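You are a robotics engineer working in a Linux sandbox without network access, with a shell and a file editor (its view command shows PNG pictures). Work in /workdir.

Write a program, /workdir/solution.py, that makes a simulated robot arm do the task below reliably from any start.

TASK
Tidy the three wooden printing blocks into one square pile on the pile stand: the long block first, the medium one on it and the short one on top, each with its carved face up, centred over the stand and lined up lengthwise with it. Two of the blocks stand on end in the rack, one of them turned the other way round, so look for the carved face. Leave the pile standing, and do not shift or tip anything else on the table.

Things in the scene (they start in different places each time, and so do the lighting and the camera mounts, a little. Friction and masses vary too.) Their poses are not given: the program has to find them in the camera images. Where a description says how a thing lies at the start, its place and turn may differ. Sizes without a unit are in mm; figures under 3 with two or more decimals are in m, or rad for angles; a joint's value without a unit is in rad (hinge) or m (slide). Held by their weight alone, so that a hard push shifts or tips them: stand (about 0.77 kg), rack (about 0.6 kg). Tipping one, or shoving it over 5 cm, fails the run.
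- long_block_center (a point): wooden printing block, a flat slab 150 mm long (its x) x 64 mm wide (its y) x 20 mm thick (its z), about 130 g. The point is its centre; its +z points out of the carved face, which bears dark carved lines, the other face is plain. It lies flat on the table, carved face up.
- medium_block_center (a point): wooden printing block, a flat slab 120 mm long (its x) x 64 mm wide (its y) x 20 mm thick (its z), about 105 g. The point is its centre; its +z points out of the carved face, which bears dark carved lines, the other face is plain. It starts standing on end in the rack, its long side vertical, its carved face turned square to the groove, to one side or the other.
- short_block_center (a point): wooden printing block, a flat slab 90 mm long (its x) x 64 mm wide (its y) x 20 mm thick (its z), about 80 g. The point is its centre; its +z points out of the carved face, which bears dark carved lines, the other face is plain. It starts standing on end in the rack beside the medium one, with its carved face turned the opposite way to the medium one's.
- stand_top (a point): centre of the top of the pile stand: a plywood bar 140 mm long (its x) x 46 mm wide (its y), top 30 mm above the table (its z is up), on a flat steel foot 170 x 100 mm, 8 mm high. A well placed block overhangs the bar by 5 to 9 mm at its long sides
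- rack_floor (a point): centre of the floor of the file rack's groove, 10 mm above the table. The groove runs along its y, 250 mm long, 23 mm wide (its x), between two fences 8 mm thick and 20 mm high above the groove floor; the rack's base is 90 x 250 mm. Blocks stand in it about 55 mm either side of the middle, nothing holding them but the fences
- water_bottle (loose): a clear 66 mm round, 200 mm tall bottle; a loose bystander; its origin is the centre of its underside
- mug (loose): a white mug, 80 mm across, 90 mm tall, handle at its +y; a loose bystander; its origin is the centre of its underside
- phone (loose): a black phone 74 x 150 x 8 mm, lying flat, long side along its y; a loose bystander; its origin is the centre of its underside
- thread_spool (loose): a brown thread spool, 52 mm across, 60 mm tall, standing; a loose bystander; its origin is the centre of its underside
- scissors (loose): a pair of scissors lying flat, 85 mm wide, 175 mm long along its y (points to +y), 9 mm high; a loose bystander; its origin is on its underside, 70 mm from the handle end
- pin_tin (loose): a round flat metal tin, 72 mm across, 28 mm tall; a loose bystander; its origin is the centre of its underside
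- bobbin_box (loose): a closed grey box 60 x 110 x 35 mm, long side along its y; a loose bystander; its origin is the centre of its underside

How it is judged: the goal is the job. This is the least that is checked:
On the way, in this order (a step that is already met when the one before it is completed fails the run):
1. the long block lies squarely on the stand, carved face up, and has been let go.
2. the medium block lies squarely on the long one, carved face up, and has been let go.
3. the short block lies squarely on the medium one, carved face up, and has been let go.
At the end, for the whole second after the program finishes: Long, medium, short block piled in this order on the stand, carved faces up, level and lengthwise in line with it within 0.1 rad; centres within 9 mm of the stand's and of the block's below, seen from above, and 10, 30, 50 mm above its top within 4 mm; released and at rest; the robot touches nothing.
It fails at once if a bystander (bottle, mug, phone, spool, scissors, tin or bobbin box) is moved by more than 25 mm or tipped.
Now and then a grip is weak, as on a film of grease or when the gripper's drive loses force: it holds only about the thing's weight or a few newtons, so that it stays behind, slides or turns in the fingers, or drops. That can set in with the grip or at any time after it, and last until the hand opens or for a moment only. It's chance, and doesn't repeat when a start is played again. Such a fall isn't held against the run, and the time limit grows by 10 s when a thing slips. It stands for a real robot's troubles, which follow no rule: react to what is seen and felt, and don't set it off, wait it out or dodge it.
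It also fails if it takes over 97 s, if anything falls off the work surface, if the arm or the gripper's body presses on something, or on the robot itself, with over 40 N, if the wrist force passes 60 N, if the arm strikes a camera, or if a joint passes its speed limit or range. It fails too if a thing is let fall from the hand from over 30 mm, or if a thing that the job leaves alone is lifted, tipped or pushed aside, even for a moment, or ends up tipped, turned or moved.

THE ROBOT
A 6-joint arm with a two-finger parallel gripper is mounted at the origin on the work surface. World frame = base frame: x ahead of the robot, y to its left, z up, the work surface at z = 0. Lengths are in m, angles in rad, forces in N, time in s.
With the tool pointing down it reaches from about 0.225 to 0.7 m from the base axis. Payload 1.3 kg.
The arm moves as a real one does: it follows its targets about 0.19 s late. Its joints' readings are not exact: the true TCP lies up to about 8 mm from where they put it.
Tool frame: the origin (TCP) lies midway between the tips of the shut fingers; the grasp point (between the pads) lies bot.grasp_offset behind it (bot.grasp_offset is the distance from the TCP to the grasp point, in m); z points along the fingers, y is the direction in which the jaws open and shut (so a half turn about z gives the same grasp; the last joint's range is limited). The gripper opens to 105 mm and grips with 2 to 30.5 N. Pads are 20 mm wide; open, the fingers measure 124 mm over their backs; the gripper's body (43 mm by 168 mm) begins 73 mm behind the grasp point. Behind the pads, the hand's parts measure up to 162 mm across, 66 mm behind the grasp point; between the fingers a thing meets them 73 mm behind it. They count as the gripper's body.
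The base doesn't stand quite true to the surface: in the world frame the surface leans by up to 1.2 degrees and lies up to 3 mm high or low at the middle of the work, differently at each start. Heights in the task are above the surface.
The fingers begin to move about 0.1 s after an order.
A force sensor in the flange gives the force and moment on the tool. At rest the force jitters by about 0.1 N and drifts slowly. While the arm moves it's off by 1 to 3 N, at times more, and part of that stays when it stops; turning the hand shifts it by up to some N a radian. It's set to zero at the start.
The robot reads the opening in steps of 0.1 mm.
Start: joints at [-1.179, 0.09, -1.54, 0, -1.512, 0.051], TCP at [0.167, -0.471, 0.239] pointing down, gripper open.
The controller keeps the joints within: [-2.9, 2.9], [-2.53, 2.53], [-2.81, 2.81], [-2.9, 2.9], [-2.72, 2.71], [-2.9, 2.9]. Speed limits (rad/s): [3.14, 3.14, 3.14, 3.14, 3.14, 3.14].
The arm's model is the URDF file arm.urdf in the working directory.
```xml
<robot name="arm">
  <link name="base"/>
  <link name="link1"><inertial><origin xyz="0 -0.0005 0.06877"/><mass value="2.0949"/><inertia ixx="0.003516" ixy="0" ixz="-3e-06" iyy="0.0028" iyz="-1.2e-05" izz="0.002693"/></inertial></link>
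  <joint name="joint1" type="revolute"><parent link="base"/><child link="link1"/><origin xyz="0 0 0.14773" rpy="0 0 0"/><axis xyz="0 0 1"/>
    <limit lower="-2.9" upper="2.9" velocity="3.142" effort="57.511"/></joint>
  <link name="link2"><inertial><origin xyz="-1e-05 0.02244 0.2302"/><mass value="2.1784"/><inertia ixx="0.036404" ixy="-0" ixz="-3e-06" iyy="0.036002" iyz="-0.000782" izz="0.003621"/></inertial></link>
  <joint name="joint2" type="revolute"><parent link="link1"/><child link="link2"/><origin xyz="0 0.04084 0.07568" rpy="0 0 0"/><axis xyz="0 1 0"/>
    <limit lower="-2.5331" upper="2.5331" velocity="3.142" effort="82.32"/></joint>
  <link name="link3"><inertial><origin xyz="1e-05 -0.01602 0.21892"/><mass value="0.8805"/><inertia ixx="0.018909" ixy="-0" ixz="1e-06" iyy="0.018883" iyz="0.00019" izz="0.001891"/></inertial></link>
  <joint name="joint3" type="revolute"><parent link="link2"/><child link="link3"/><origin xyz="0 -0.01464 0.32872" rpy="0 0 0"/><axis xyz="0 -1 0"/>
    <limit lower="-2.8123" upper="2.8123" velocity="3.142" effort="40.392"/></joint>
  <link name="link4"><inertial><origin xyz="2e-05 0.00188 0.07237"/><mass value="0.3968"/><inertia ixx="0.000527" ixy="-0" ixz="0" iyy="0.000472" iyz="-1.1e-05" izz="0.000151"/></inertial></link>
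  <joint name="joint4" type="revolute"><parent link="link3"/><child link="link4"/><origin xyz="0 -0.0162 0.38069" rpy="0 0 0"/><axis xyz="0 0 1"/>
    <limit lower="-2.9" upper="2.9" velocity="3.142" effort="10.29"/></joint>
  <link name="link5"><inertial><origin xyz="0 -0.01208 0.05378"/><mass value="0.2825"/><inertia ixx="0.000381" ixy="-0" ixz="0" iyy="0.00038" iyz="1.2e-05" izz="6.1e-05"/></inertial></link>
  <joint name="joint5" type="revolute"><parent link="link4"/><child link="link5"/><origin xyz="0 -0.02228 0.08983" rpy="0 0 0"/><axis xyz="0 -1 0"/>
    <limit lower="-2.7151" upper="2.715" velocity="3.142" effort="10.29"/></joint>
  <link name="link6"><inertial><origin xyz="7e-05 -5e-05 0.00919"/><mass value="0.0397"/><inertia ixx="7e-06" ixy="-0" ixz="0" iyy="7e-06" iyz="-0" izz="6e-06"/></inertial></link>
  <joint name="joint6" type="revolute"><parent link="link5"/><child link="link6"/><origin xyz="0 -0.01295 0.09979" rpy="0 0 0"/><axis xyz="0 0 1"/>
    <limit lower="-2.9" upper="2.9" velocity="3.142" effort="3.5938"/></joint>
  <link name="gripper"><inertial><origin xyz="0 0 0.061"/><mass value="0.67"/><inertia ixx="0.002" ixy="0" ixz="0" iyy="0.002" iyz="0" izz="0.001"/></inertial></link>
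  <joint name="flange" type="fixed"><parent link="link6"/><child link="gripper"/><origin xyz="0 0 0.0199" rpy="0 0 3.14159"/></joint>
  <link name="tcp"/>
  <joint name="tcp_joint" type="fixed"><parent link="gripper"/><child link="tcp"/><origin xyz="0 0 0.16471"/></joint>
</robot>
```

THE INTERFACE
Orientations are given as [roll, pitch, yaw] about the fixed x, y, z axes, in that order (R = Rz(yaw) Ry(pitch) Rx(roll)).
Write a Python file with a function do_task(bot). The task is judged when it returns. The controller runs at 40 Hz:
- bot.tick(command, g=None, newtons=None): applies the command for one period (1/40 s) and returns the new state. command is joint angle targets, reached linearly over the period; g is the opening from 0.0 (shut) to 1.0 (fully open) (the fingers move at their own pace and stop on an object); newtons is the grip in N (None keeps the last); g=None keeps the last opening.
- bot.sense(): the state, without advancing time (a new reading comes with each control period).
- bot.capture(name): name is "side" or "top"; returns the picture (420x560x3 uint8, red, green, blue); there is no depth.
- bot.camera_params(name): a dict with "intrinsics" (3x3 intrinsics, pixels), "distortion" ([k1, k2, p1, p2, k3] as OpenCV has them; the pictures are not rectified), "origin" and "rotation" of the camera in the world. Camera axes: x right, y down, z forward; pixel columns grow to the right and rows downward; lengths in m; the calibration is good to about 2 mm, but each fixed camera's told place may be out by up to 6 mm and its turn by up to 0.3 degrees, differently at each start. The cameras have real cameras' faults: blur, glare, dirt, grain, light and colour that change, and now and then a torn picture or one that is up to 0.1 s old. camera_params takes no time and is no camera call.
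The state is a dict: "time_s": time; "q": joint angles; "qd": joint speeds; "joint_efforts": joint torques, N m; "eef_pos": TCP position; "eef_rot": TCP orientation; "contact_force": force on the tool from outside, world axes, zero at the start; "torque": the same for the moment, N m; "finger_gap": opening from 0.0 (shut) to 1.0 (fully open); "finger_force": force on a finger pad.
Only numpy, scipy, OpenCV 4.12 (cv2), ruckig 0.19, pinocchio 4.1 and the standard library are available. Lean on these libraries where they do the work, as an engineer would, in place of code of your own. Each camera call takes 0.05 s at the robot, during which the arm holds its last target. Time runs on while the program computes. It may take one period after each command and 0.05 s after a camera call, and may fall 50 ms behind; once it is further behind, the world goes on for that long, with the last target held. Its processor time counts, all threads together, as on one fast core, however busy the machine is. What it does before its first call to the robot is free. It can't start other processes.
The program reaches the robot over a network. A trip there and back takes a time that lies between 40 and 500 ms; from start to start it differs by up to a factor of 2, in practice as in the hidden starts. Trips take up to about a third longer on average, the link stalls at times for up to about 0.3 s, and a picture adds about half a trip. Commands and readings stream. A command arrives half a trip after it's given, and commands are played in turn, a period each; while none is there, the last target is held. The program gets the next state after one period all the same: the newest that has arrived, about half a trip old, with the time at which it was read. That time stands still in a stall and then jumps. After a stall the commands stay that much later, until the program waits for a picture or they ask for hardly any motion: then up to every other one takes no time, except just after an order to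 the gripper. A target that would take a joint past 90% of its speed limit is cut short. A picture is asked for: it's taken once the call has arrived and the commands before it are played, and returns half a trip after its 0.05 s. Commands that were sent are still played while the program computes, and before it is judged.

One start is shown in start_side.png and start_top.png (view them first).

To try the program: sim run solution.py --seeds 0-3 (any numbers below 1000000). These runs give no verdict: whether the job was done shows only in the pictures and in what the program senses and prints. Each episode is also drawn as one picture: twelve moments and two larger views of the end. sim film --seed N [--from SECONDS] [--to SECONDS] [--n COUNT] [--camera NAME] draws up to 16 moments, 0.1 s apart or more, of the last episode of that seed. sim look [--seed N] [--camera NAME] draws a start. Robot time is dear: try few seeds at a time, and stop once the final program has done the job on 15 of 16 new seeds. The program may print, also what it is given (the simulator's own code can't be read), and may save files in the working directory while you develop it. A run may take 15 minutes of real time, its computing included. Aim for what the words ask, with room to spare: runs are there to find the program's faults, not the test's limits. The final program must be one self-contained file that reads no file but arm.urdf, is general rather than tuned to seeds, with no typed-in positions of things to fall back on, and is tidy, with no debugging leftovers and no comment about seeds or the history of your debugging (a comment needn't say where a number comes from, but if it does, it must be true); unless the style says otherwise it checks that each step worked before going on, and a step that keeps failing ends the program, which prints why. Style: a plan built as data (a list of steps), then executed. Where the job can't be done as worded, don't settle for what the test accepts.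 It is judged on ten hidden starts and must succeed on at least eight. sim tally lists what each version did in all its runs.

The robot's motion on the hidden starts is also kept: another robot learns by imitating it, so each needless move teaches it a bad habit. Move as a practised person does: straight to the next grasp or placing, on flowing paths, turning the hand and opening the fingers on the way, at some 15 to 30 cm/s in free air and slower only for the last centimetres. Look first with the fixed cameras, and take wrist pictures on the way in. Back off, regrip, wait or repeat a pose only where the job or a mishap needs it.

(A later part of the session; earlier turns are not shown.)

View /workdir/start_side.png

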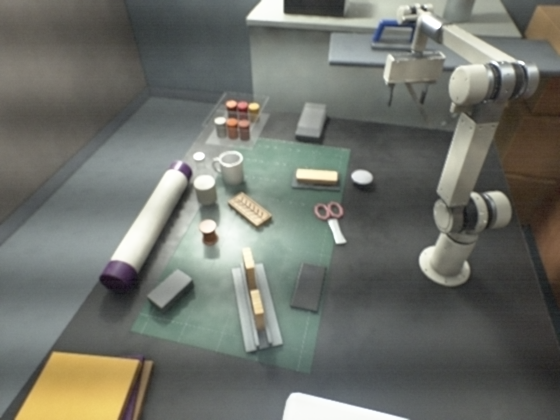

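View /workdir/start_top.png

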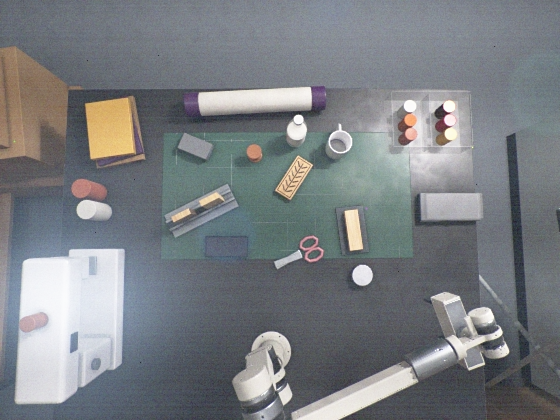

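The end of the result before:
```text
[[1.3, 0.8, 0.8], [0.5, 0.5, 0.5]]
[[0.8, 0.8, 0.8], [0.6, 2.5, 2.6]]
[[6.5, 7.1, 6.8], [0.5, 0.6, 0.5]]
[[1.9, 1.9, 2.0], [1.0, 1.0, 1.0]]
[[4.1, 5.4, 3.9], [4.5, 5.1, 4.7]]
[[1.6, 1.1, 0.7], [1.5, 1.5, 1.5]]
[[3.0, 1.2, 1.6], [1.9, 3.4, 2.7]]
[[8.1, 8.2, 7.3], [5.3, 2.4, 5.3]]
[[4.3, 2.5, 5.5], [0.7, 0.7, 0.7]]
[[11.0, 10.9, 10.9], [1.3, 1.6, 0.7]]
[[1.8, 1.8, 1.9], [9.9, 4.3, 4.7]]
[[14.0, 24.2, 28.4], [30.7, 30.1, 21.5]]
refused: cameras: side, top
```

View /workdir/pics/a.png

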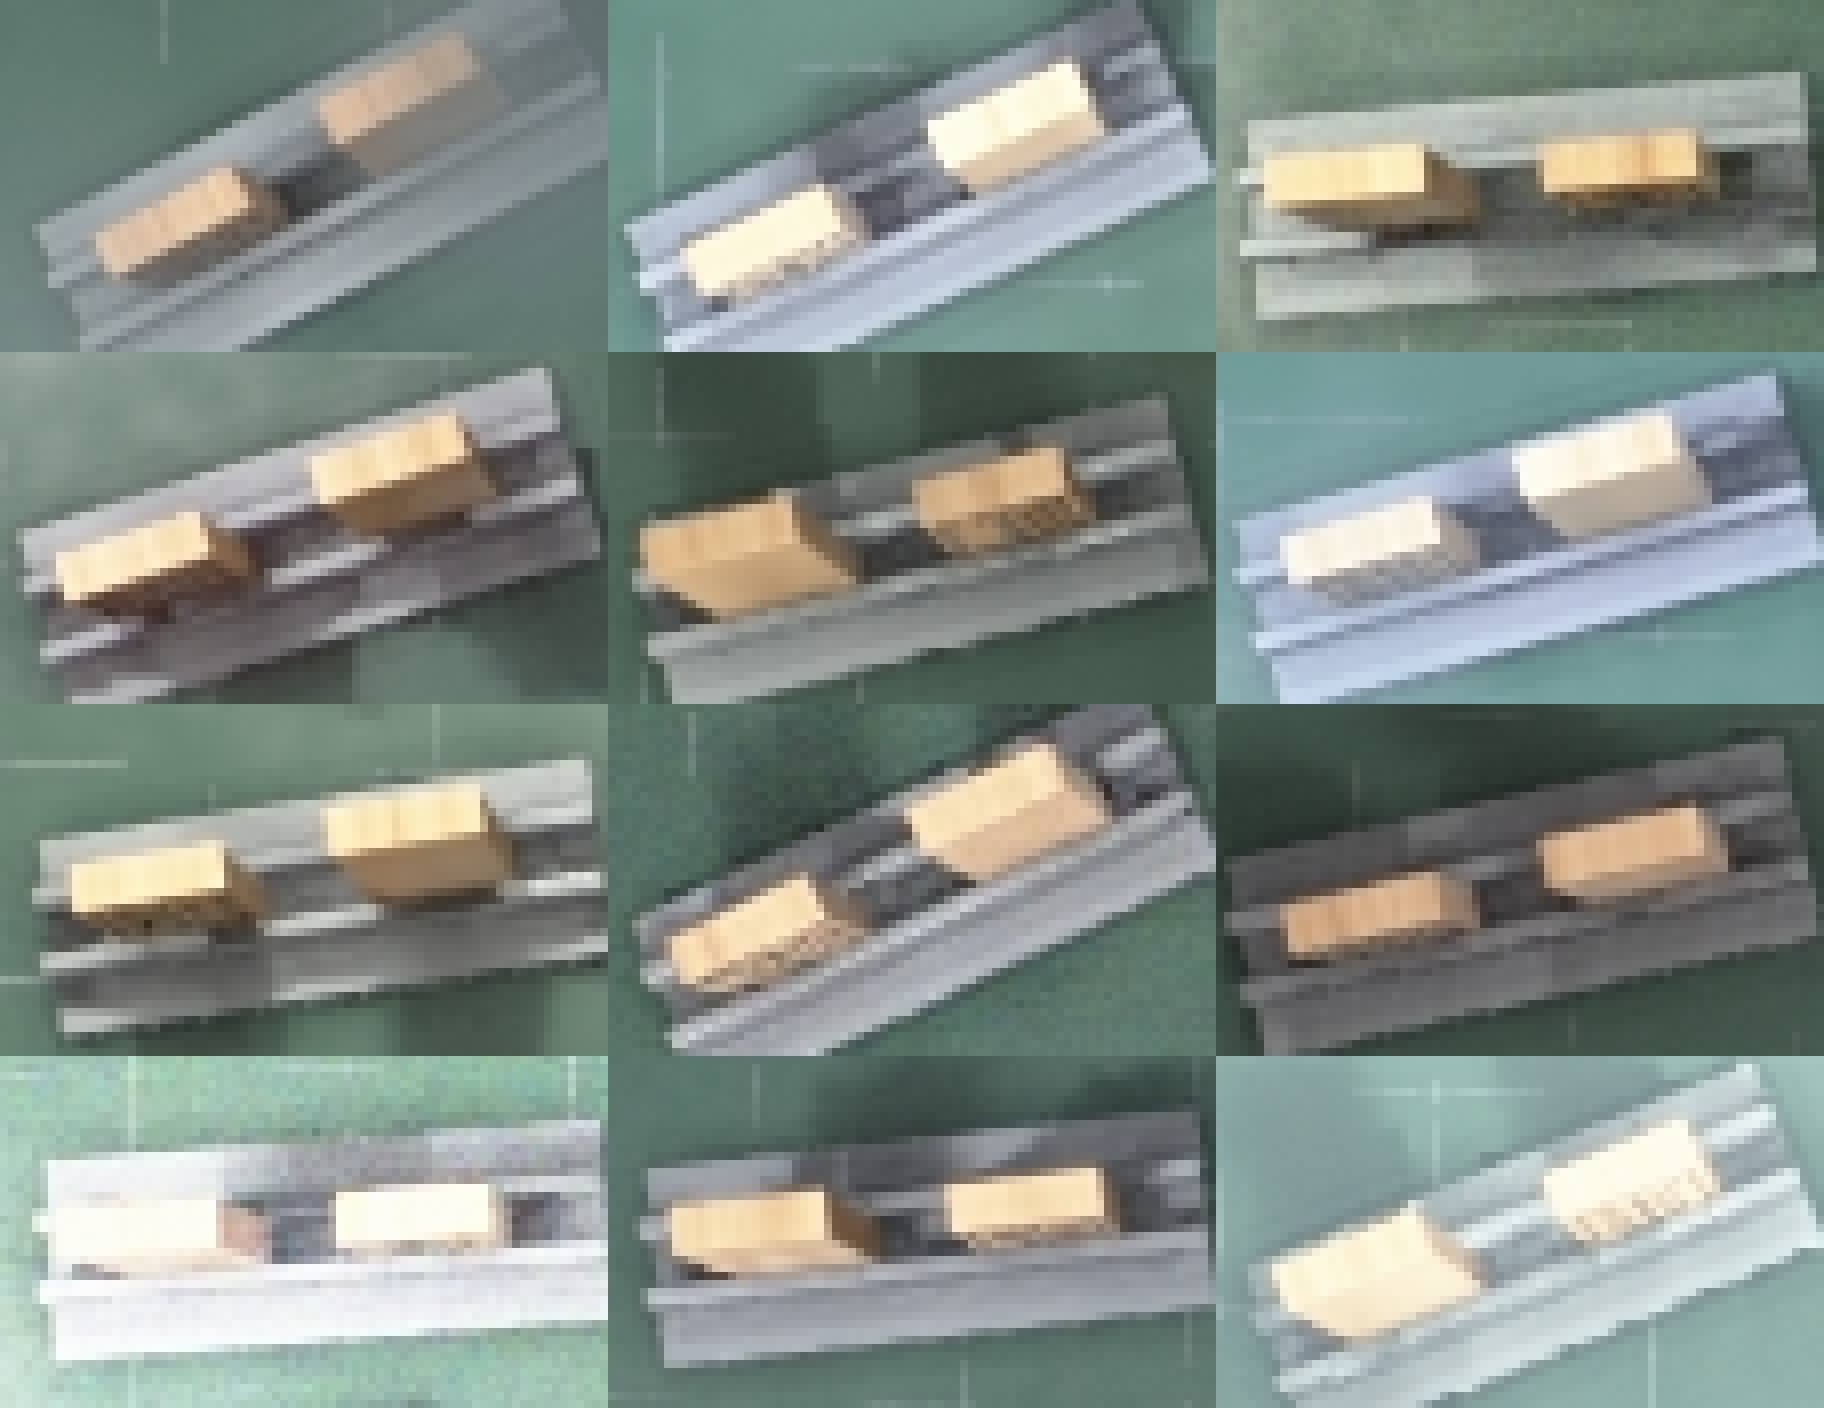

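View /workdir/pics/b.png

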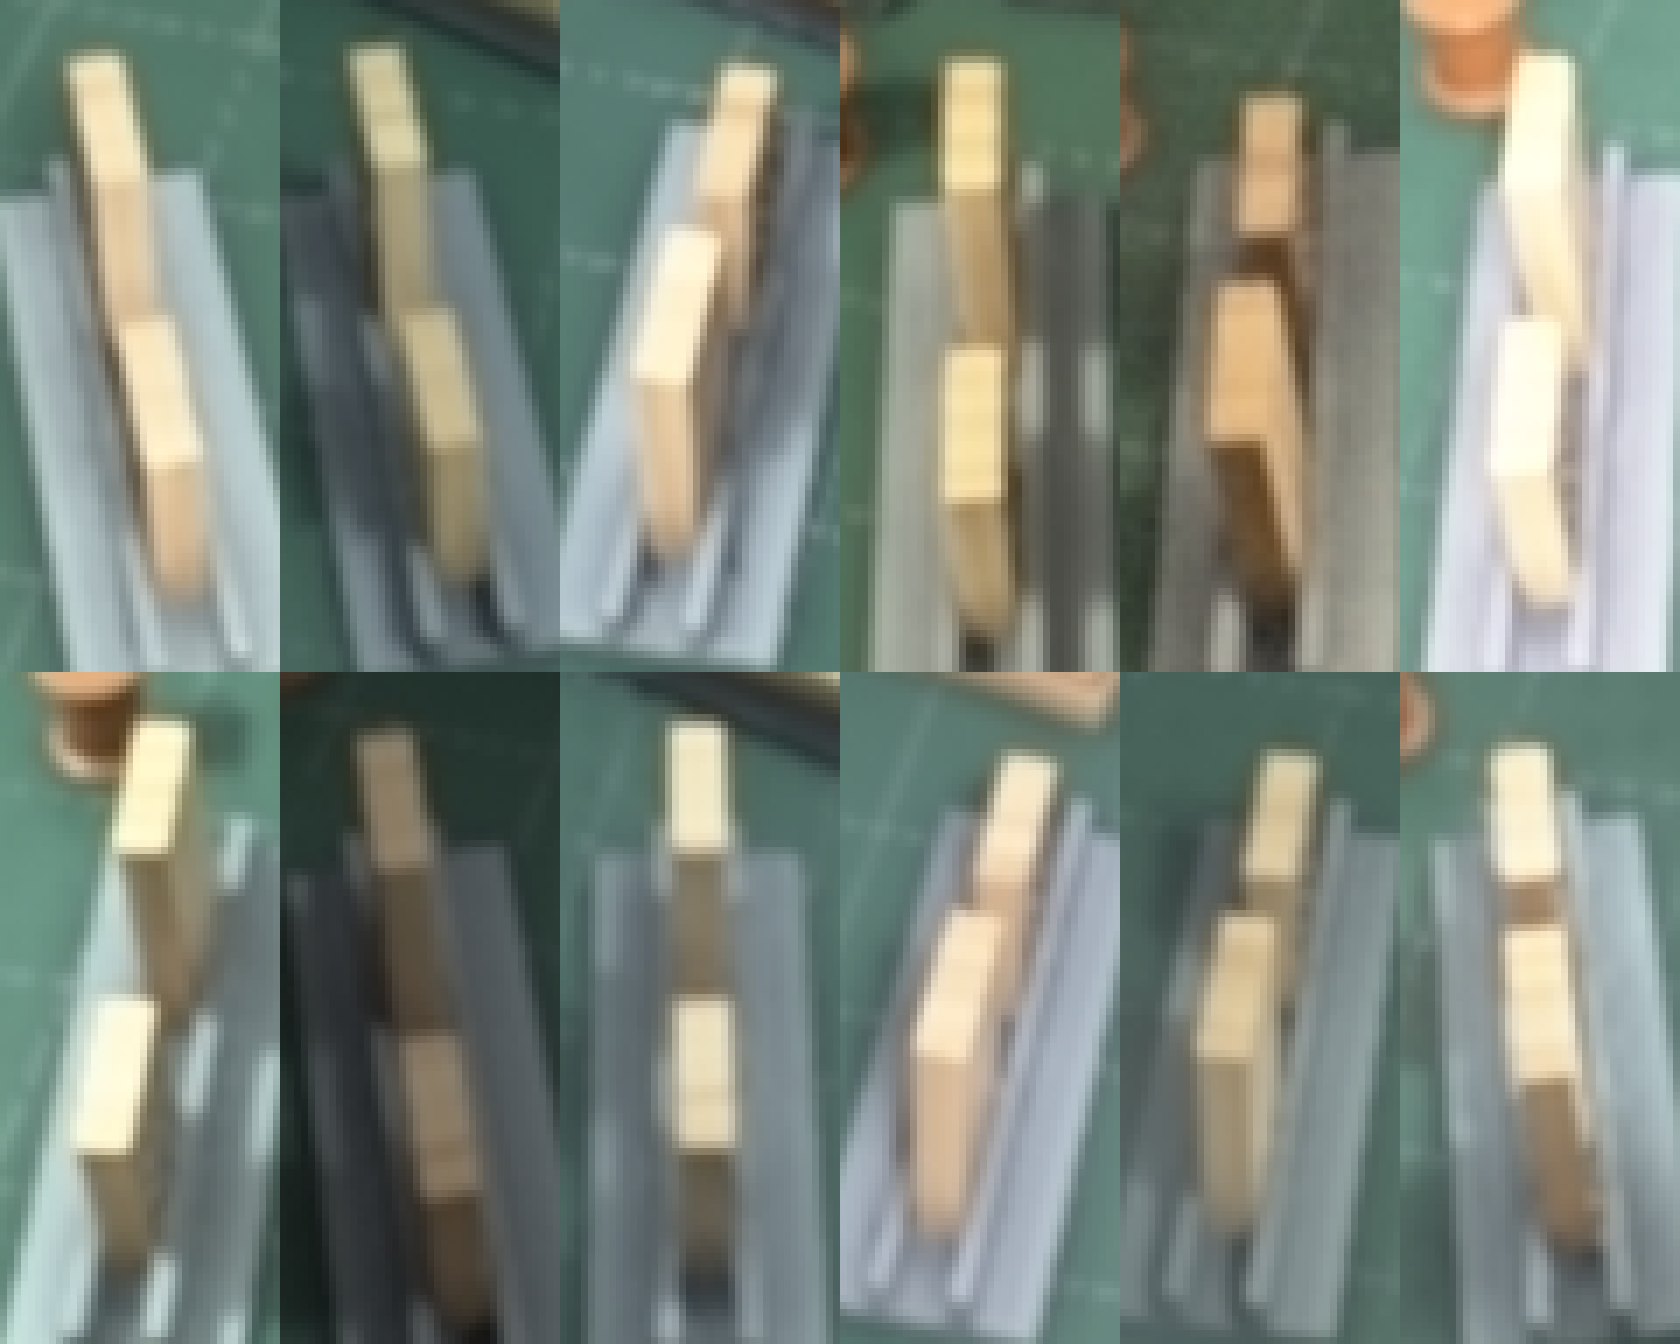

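```bash
cd /workdir; cat > probe2.py <<'E'
import numpy as np, pickle, time, pinocchio as pin
from scipy.spatial.transform import Rotation as Rot
M=pin.buildModelFromUrdf('arm.urdf');Dt=M.createData();F=M.getFrameId('tcp')
def fk(q):
    pin.framesForwardKinematics(M,Dt,q);return Dt.oMf[F].copy()
def ik(p,R,q):
    q=q.copy()
    for i in range(200):
        T=fk(q);e=np.r_[p-T.translation,pin.log3(R@T.rotation.T)]
        if np.abs(e).max()<1e-6:break
        J=pin.computeFrameJacobian(M,Dt,q,F,pin.LOCAL_WORLD_ALIGNED)
        d=np.linalg.solve(J.T@J+1e-5*np.eye(6),J.T@e);q+=d*min(1,.2/np.abs(d).max())
    return q
def R(yaw,tilt,spin=0): return (Rot.from_euler('z',yaw)*Rot.from_euler('y',-tilt)*Rot.from_euler('x',np.pi)*Rot.from_euler('z',spin)).as_matrix()
P=[((.42,-.3,.07),R(-.8,0),.85),((.42,-.1,.09),R(-.2,0),.6),((.42,-.1,.11),R(-.2,.6),.6),((.42,-.25,.11),R(-.2,.7),.6),((.42,-.25,.13),R(-.2,-.6),.6),((.42,.0,.2),R(0,0),.85),((.42,.22,.18),R(.3,.8),.85),((.42,.22,.2),R(.3,-.8),.85),((.42,.22,.2),R(.3,0,1.57),1),((.35,.35,.35),R(1.57,1.2,0),1),((.35,.35,.35),R(1.57,1.2,1.57),.0)]
def do_task(bot):
    s=bot.sense();q=s['q'].copy()
    out={'cam':{n:bot.camera_params(n) for n in('side','top')},'shots':[],'log':[]}
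    def shot():
        out['shots'].append({'top':bot.capture('top'),'side':bot.capture('side'),'s':bot.sense()})
    shot()
    for p,r,g in P:
        q1=ik(np.array(p),r,q);n=int(40*max(1.2,np.abs(q1-q).max()*1.3));print(q1.round(2))
        for i in range(n+20):
            u=min(1,(i+1)/n);u=u**3*(10-15*u+6*u*u);c=q+(q1-q)*u
            s=bot.tick(c,g);out['log'].append((c,s))
        q=q1;shot()
    pickle.dump(out,open('/workdir/data/h_%d.pkl'%time.time_ns(),'wb'))
if __name__=='__main__':
    q=np.array([-1.179, 0.09, -1.54, 0, -1.512, 0.051])
    for p,r,g in P:
        q1=ik(np.array(p),r,q);print(q1.round(2),min(fk(q+(q1-q)*u).translation[2] for u in np.linspace(0,1,20)));q=q1
E
python3 probe2.py
```

```text
[-0.57  0.26 -1.72 -0.   -1.16  0.23] 0.07000011577919649
[-0.18 -0.01 -1.97 -0.   -1.18  0.02] 0.07000011577919649
[-0.16 -0.55 -2.47 -0.04 -0.63  0.06] 0.0899999860061319
[-0.66 -0.31 -2.3   0.56 -0.58 -0.85] 0.10574707910489148
[-0.42  0.61 -1.24 -0.13 -1.87 -0.22] 0.10057940139954544
[ 0.06 -0.14 -1.85  0.   -1.43  0.06] 0.1300000368460397
[ 0.69 -0.58 -2.45 -0.52 -0.58  0.73] 0.178584775790195
[ 0.46  0.7  -1.03  0.15 -2.2   0.2 ] 0.17377428464187175
[ 0.54  0.02 -1.69 -0.   -1.43  1.81] 0.19665390984551084
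[ 0.24 -0.32 -2.    1.21 -1.3  -1.58] 0.19940878421664815
[ 0.24 -0.32 -2.    1.21 -1.3  -0.01] 0.3499999961104191
```

```bash
cd /workdir; sim run probe2.py --seeds 3,6,10 | grep -v '\['; cat > mont3.py <<'E'
import pickle,glob,cv2,numpy as np,sys
from scipy.spatial.transform import Rotation as Rot
d=pickle.load(open(sorted(glob.glob('data/h_*.pkl'))[int(sys.argv[1])],'rb'))
for n in('top','side'):
    c=d['cam'][n];R=Rot.from_euler('xyz',c['rotation']).as_matrix();t=[]
    for s in d['shots']:
        Rh=Rot.from_euler('xyz',s['s']['eef_rot']).as_matrix();p=s['s']['eef_pos']
        pr=lambda P:cv2.projectPoints((np.atleast_2d(P)-c['origin'])@R,np.zeros(3),np.zeros(3),c['intrinsics'],c['distortion'])[0].reshape(-1,2)
        x,y=pr(p-Rh[:,2]*.08)[0].astype(int)
        im=cv2.copyMakeBorder(s[n],60,60,60,60,0)[y+10:y+110,x+10:x+110,::-1]
        im=cv2.resize(im,None,fx=5,fy=5,interpolation=cv2.INTER_CUBIC)
        u=(pr(p)[0]-[x-50,y-50]+.5)*5;cv2.circle(im,tuple(u.astype(int)),3,(0,0,255),-1)
        t.append(im)
    cv2.imwrite(f'pics/h_{n}.png',np.vstack([np.hstack(t[i:i+4]) for i in range(0,12,4)]))
E
python3 mont3.py 0; ls pics
```

View /workdir/pics/h_side.png

View /workdir/pics/h_top.png

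```text
seed 3: ran (30.37 s)
  peaks (forces smoothed over 0.04 s; joint_speed as a share of its limit): {'wrist_N': 0.91, 'joint_speed': 0.46}
  printed:
seed 6: ran (30.19 s, 0.06 s of it while the program computed)
  peaks (forces smoothed over 0.04 s; joint_speed as a share of its limit): {'wrist_N': 0.91, 'joint_speed': 0.46}
  printed:
seed 10: ran (30.18 s)
  peaks (forces smoothed over 0.04 s; joint_speed as a share of its limit): {'wrist_N': 0.91, 'joint_speed': 0.46}
  printed:
seed 3 drawn, picture: /workdir/pics/film_17_3.png
seed 6 drawn, picture: /workdir/pics/film_17_6.png
seed 10 drawn, picture: /workdir/pics/film_17_10.png
3 run
a.png
b.png
film_17_10.png
film_17_3.png
film_17_6.png
h_side.png
h_top.png
look_1.png
m_side.png
m_top.png
```

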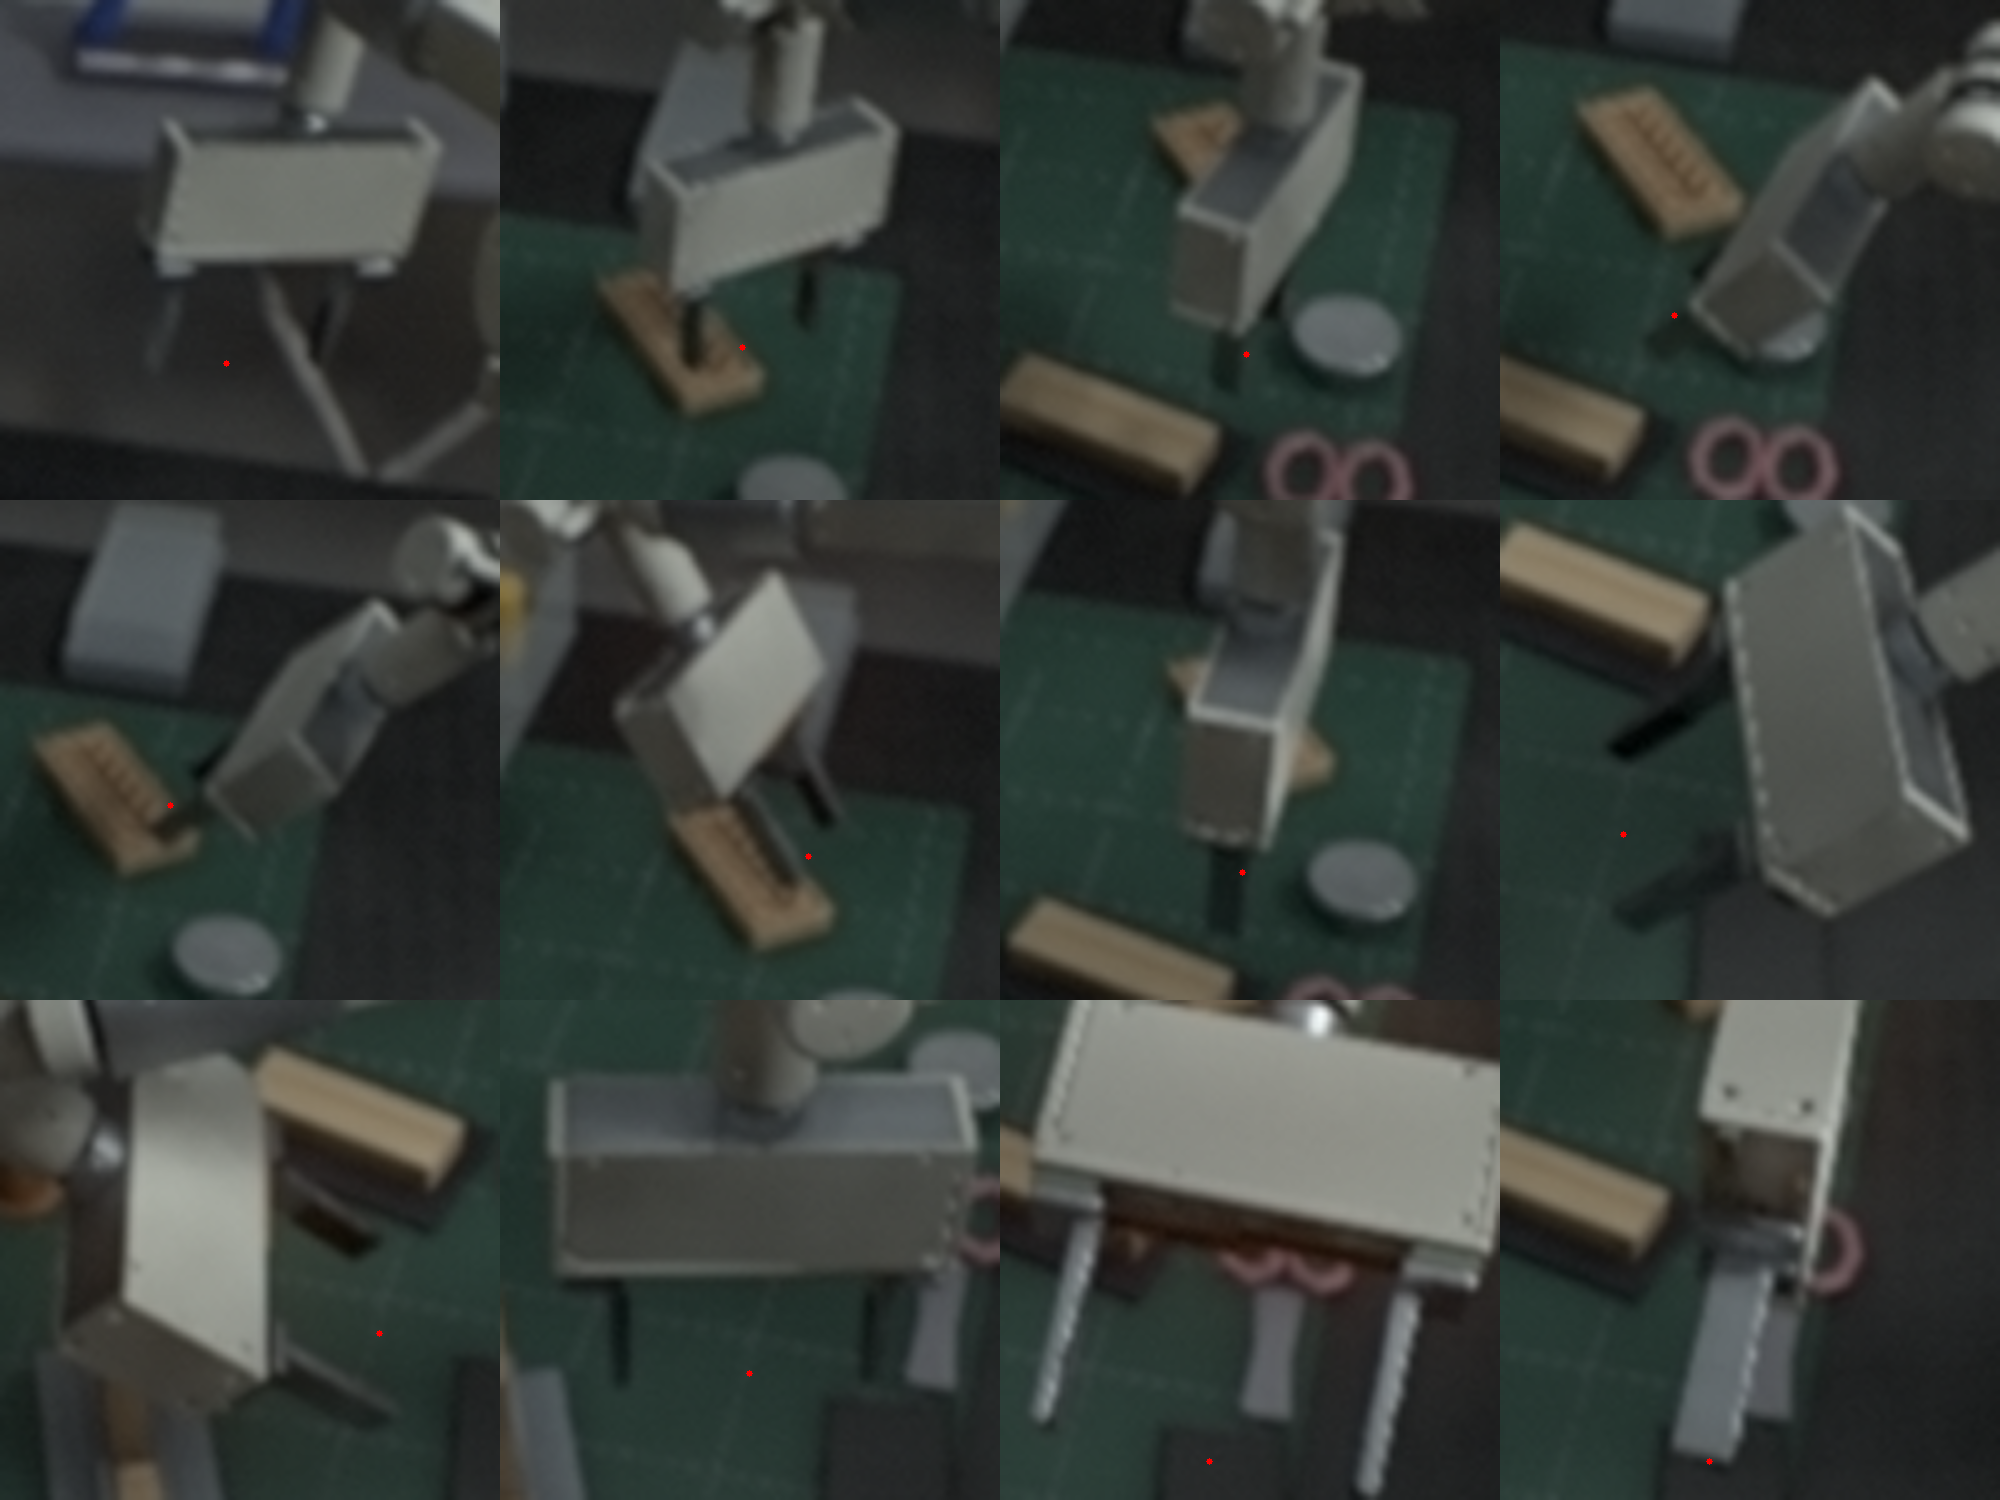

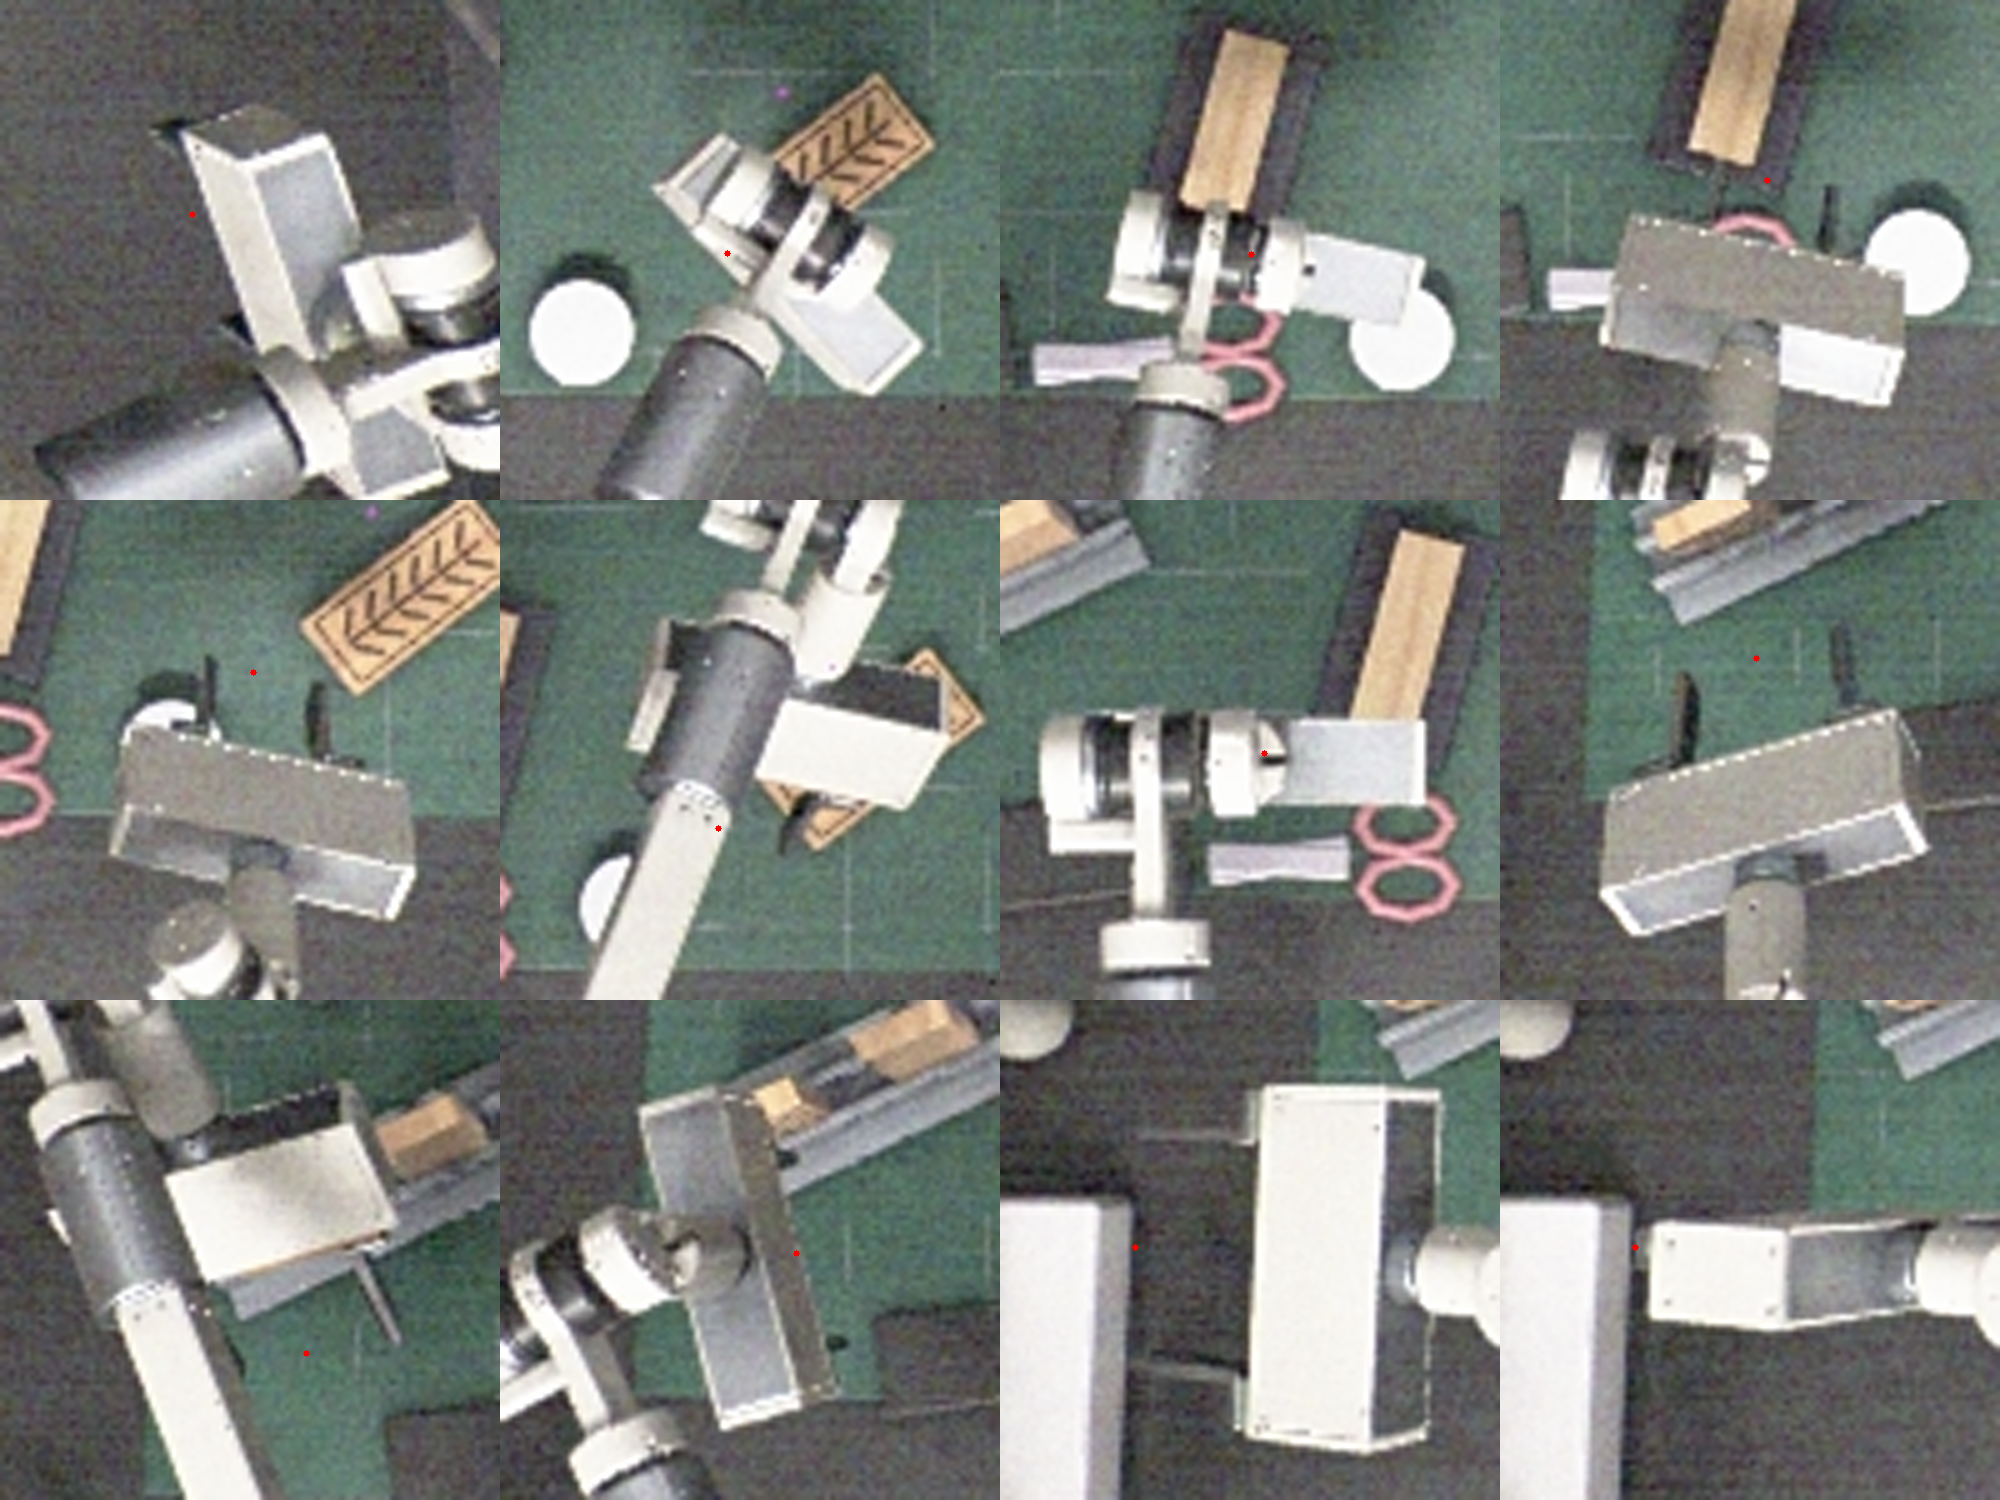

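```bash
cd /workdir; cat > an.py <<'E'
import pickle,glob,cv2,numpy as np
np.set_printoptions(precision=4,suppress=True,linewidth=160)
for f in sorted(glob.glob('data/h_*.pkl')):
    d=pickle.load(open(f,'rb'));L=d['log']
    print('static err',np.array([L[i][1]['q']-L[i][0] for i in range(1,len(L)) if i==len(L)-1 or L[i+1][1]['time_s']-L[i][1]['time_s']>.25])[:4])
    print(np.array([s['s']['contact_force'] for s in d['shots']]).round(2).T)
    print(np.array([s['s']['torque'] for s in d['shots']]).round(3).T)
for i in range(0,72,2):print(i,round(L[i][1]['time_s'],3),L[i][0][0].round(4),L[i][1]['q'][0].round(4),round(L[i][1]['finger_gap'],3),L[i][1]['contact_force'].round(2))
for k,f in enumerate(sorted(glob.glob('data/p_*.pkl'))):
    d=pickle.load(open(f,'rb'))
    for n in('top','side'):
        I=np.array([cv2.GaussianBlur(i.mean(2),(0,0),1.5) for i in d['img'][n]]);G=np.diff(I,axis=2);m=np.median(G,0)
        r=np.abs(G-m).mean(2);print(k,n,r.max(1).round(2),I.mean((1,2)).round(0))
E
python3 an.py
```

```text
static err [[-0.0014 -0.0007  0.0006  0.0001 -0.0003 -0.0002]
 [-0.0008  0.0007  0.0004  0.0001  0.0002  0.0002]
 [-0.      0.0008  0.0008  0.     -0.0005 -0.0003]
 [ 0.0013 -0.0015 -0.0012 -0.0006 -0.0001  0.0008]]
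[[-0.18 -1.93 -2.94 -1.9  -2.07 -3.55 -3.21 -2.98 -4.08 -0.1  -3.43 -3.51]
 [-0.12  0.37 -0.69 -0.38 -0.35 -0.28 -1.2  -0.83 -1.25  0.03 -2.06 -0.73]
 [-0.03 -0.08 -0.08 -1.4  -1.02  1.45  0.1  -0.59  1.66  0.11 -1.27  2.33]]
[[ 0.005  0.008  0.     0.086  0.079 -0.097 -0.039 -0.121  0.033  0.01  -0.545 -0.454]
 [ 0.001  0.041  0.083  0.339  0.38  -0.163  0.101  0.444 -0.264  0.016  0.128  0.195]
 [ 0.007 -0.019 -0.055 -0.06  -0.062 -0.066 -0.061 -0.081 -0.129 -0.001  0.017  0.086]]
static err [[-0.0015 -0.0007  0.0006  0.0001 -0.0003 -0.0002]
 [-0.0009  0.0008  0.0004  0.0001  0.0002  0.0002]
 [-0.0001  0.0009  0.0008  0.     -0.0006 -0.0003]
 [ 0.0014 -0.0016 -0.0014 -0.0007 -0.      0.0009]]
[[-0.09 -0.79 -1.17 -0.83 -1.   -1.08 -1.03 -1.91 -1.31  0.22 -1.53 -0.93]
 [ 0.09 -0.44 -0.03  0.09  0.01  0.16 -0.09 -0.38  0.15 -0.12 -0.99 -0.75]
 [-0.07 -0.67 -0.45 -0.92 -0.84 -0.41 -0.72 -1.15 -0.23 -0.7  -1.11  0.12]]
[[-0.001 -0.004 -0.004  0.063  0.064 -0.053 -0.008 -0.113  0.102  0.008 -0.48  -0.468]
 [ 0.009  0.014  0.025  0.294  0.337 -0.255  0.024  0.368 -0.319  0.012  0.016  0.022]
 [-0.006 -0.004 -0.005  0.001  0.004  0.003 -0.003 -0.002 -0.011 -0.005  0.018 -0.01 ]]
static err [[-0.0014 -0.0007  0.0006  0.0001 -0.0003 -0.0002]
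 [-0.0008  0.0007  0.0004  0.0001  0.0002  0.0002]
 [-0.      0.0008  0.0007 -0.     -0.0005 -0.0003]
 [ 0.0013 -0.0015 -0.0013 -0.0006 -0.      0.0008]]
[[-0.11 -0.61  0.65  1.25  1.14 -0.32  0.69  1.7   0.32 -0.19  2.48  0.63]
 [-0.08 -0.57 -1.49 -1.38 -1.45 -1.03 -2.11 -1.61 -2.01 -0.03  0.12  0.05]
 [ 0.19  0.14 -0.3  -1.   -0.01  0.24  0.39 -0.52  0.31  0.16 -0.4  -0.72]]
[[-0.002  0.013  0.031  0.07   0.066 -0.038  0.022 -0.09   0.159  0.006 -0.441 -0.452]
 [-0.002  0.001  0.02   0.257  0.304 -0.273  0.029  0.332 -0.329  0.01  -0.015 -0.019]
 [-0.011  0.023  0.051  0.073  0.065  0.005  0.058  0.095 -0.003  0.007  0.08   0.015]]
0 0.317 -1.1794 -1.1795 1.0 [-0.12 -0.11 -0.06]
2 0.367 -1.1782 -1.1795 1.0 [-0.13 -0.04 -0.34]
4 0.417 -1.1737 -1.1795 1.0 [0.08 0.05 0.06]
6 0.467 -1.1645 -1.1795 1.0 [ 0.09 -0.14 -0.27]
8 0.517 -1.1498 -1.1795 0.953 [ 0.09 -0.08  0.11]
10 0.567 -1.1292 -1.1791 0.888 [-0.47  0.13 -0.18]
12 0.617 -1.1025 -1.1765 0.863 [-0.48 -0.04  0.44]
14 0.667 -1.07 -1.1704 0.854 [-0.24 -0.34  0.38]
16 0.717 -1.0325 -1.16 0.852 [-0.34 -0.34  0.15]
18 0.767 -0.9908 -1.1447 0.85 [-1.1  -0.35 -0.38]
20 0.817 -0.946 -1.1243 0.85 [-1.86  0.07 -0.89]
22 0.867 -0.8992 -1.0987 0.85 [-0.51 -0.42  0.65]
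24 0.917 -0.8517 -1.0681 0.85 [-1.41  0.49  0.2 ]
26 0.967 -0.8049 -1.0328 0.85 [ 0.17 -0.33 -0.59]
28 1.017 -0.76 -0.9936 0.85 [ 1.03 -1.25 -0.85]
30 1.067 -0.7183 -0.9513 0.85 [ 0.11 -0.94 -0.31]
32 1.117 -0.6808 -0.907 0.85 [-0.9  -1.14 -0.18]
34 1.167 -0.6484 -0.862 0.85 [-0.22 -2.55  1.55]
36 1.217 -0.6217 -0.8173 0.85 [ 0.94 -0.31 -2.2 ]
38 1.267 -0.601 -0.7742 0.85 [ 0.63 -0.57 -1.2 ]
40 1.317 -0.5863 -0.7339 0.85 [ 1.04 -0.9   1.37]
42 1.367 -0.5772 -0.6972 0.85 [-0.24 -0.27  1.58]
44 1.417 -0.5727 -0.665 0.85 [-0.8  -1.21  0.9 ]
46 1.467 -0.5714 -0.638 0.85 [ 0.55 -0.9   0.  ]
48 1.517 -0.5713 -0.6164 0.85 [ 1.26 -0.21 -0.15]
50 1.567 -0.5713 -0.6001 0.85 [ 0.2  -0.54 -0.88]
52 1.617 -0.5713 -0.5889 0.85 [-0.06 -0.19 -0.15]
54 1.667 -0.5713 -0.5819 0.85 [-0.17  0.39 -0.8 ]
56 1.717 -0.5713 -0.5778 0.85 [ 0.13 -0.57  0.19]
58 1.767 -0.5713 -0.5755 0.85 [-0.42 -0.66  0.22]
60 1.817 -0.5713 -0.5743 0.85 [ 0.1  -0.5   0.33]
62 1.867 -0.5713 -0.5736 0.85 [-0.17 -0.72  0.38]
64 1.917 -0.5713 -0.5732 0.85 [-0.54 -0.45  0.36]
66 1.967 -0.5713 -0.5729 0.85 [-0.59 -0.61  0.24]
68 2.35 -0.5713 -0.5716 0.85 [-0.43 -0.86  0.13]
70 2.4 -0.5705 -0.5715 0.85 [-0.5  -0.67  0.07]
0 top [0.06 0.06 0.05 0.05] [107. 108. 107. 107.]
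0 side [0.06 0.03 0.03 0.03] [114. 114. 114. 114.]
1 top [0.06 0.06 0.06 0.05] [134. 134. 135. 134.]
1 side [0.08 0.08 0.07 0.08] [94. 94. 95. 95.]
2 top [0.5  0.55 0.51 0.45] [111. 112. 113. 108.]
2 side [0.07 0.05 0.05 0.06] [119. 119. 119. 119.]
3 top [0.15 0.14 0.15 0.13] [105. 104. 104. 104.]
3 side [0.09 0.08 0.08 0.1 ] [95. 95. 95. 95.]
4 top [0.15 0.22 0.17 0.11] [ 99. 102. 101. 100.]
4 side [0.45 0.45 0.46 0.47] [95. 95. 95. 95.]
5 top [0.07 0.06 0.05 0.05] [145. 144. 144. 145.]
5 side [0.17 0.15 0.16 0.16] [155. 155. 155. 155.]
6 top [0.06 0.13 0.06 0.1 ] [114. 117. 115. 113.]
6 side [0.12 0.16 0.15 0.11] [122. 123. 120. 120.]
7 top [0.58 0.56 0.56 0.54] [109. 112. 111. 110.]
7 side [0.13 0.13 0.14 0.17] [64. 64. 64. 64.]
8 top [0.21 0.1  0.1  0.17] [96. 97. 98. 97.]
8 side [0.11 0.06 0.06 0.06] [127. 127. 127. 127.]
9 top [0.79 0.82 0.73 0.73] [161. 161. 162. 160.]
9 side [0.04 0.06 0.05 0.04] [121. 121. 121. 121.]
10 top [0.11 0.12 0.11 0.11] [112. 112. 112. 111.]
10 side [0.1  0.28 0.16 0.21] [102. 101. 101. 102.]
11 top [0.63 0.47 0.43 0.65] [196. 192. 193. 194.]
11 side [1.35 0.66 0.54 0.57] [148. 150. 148. 147.]
```

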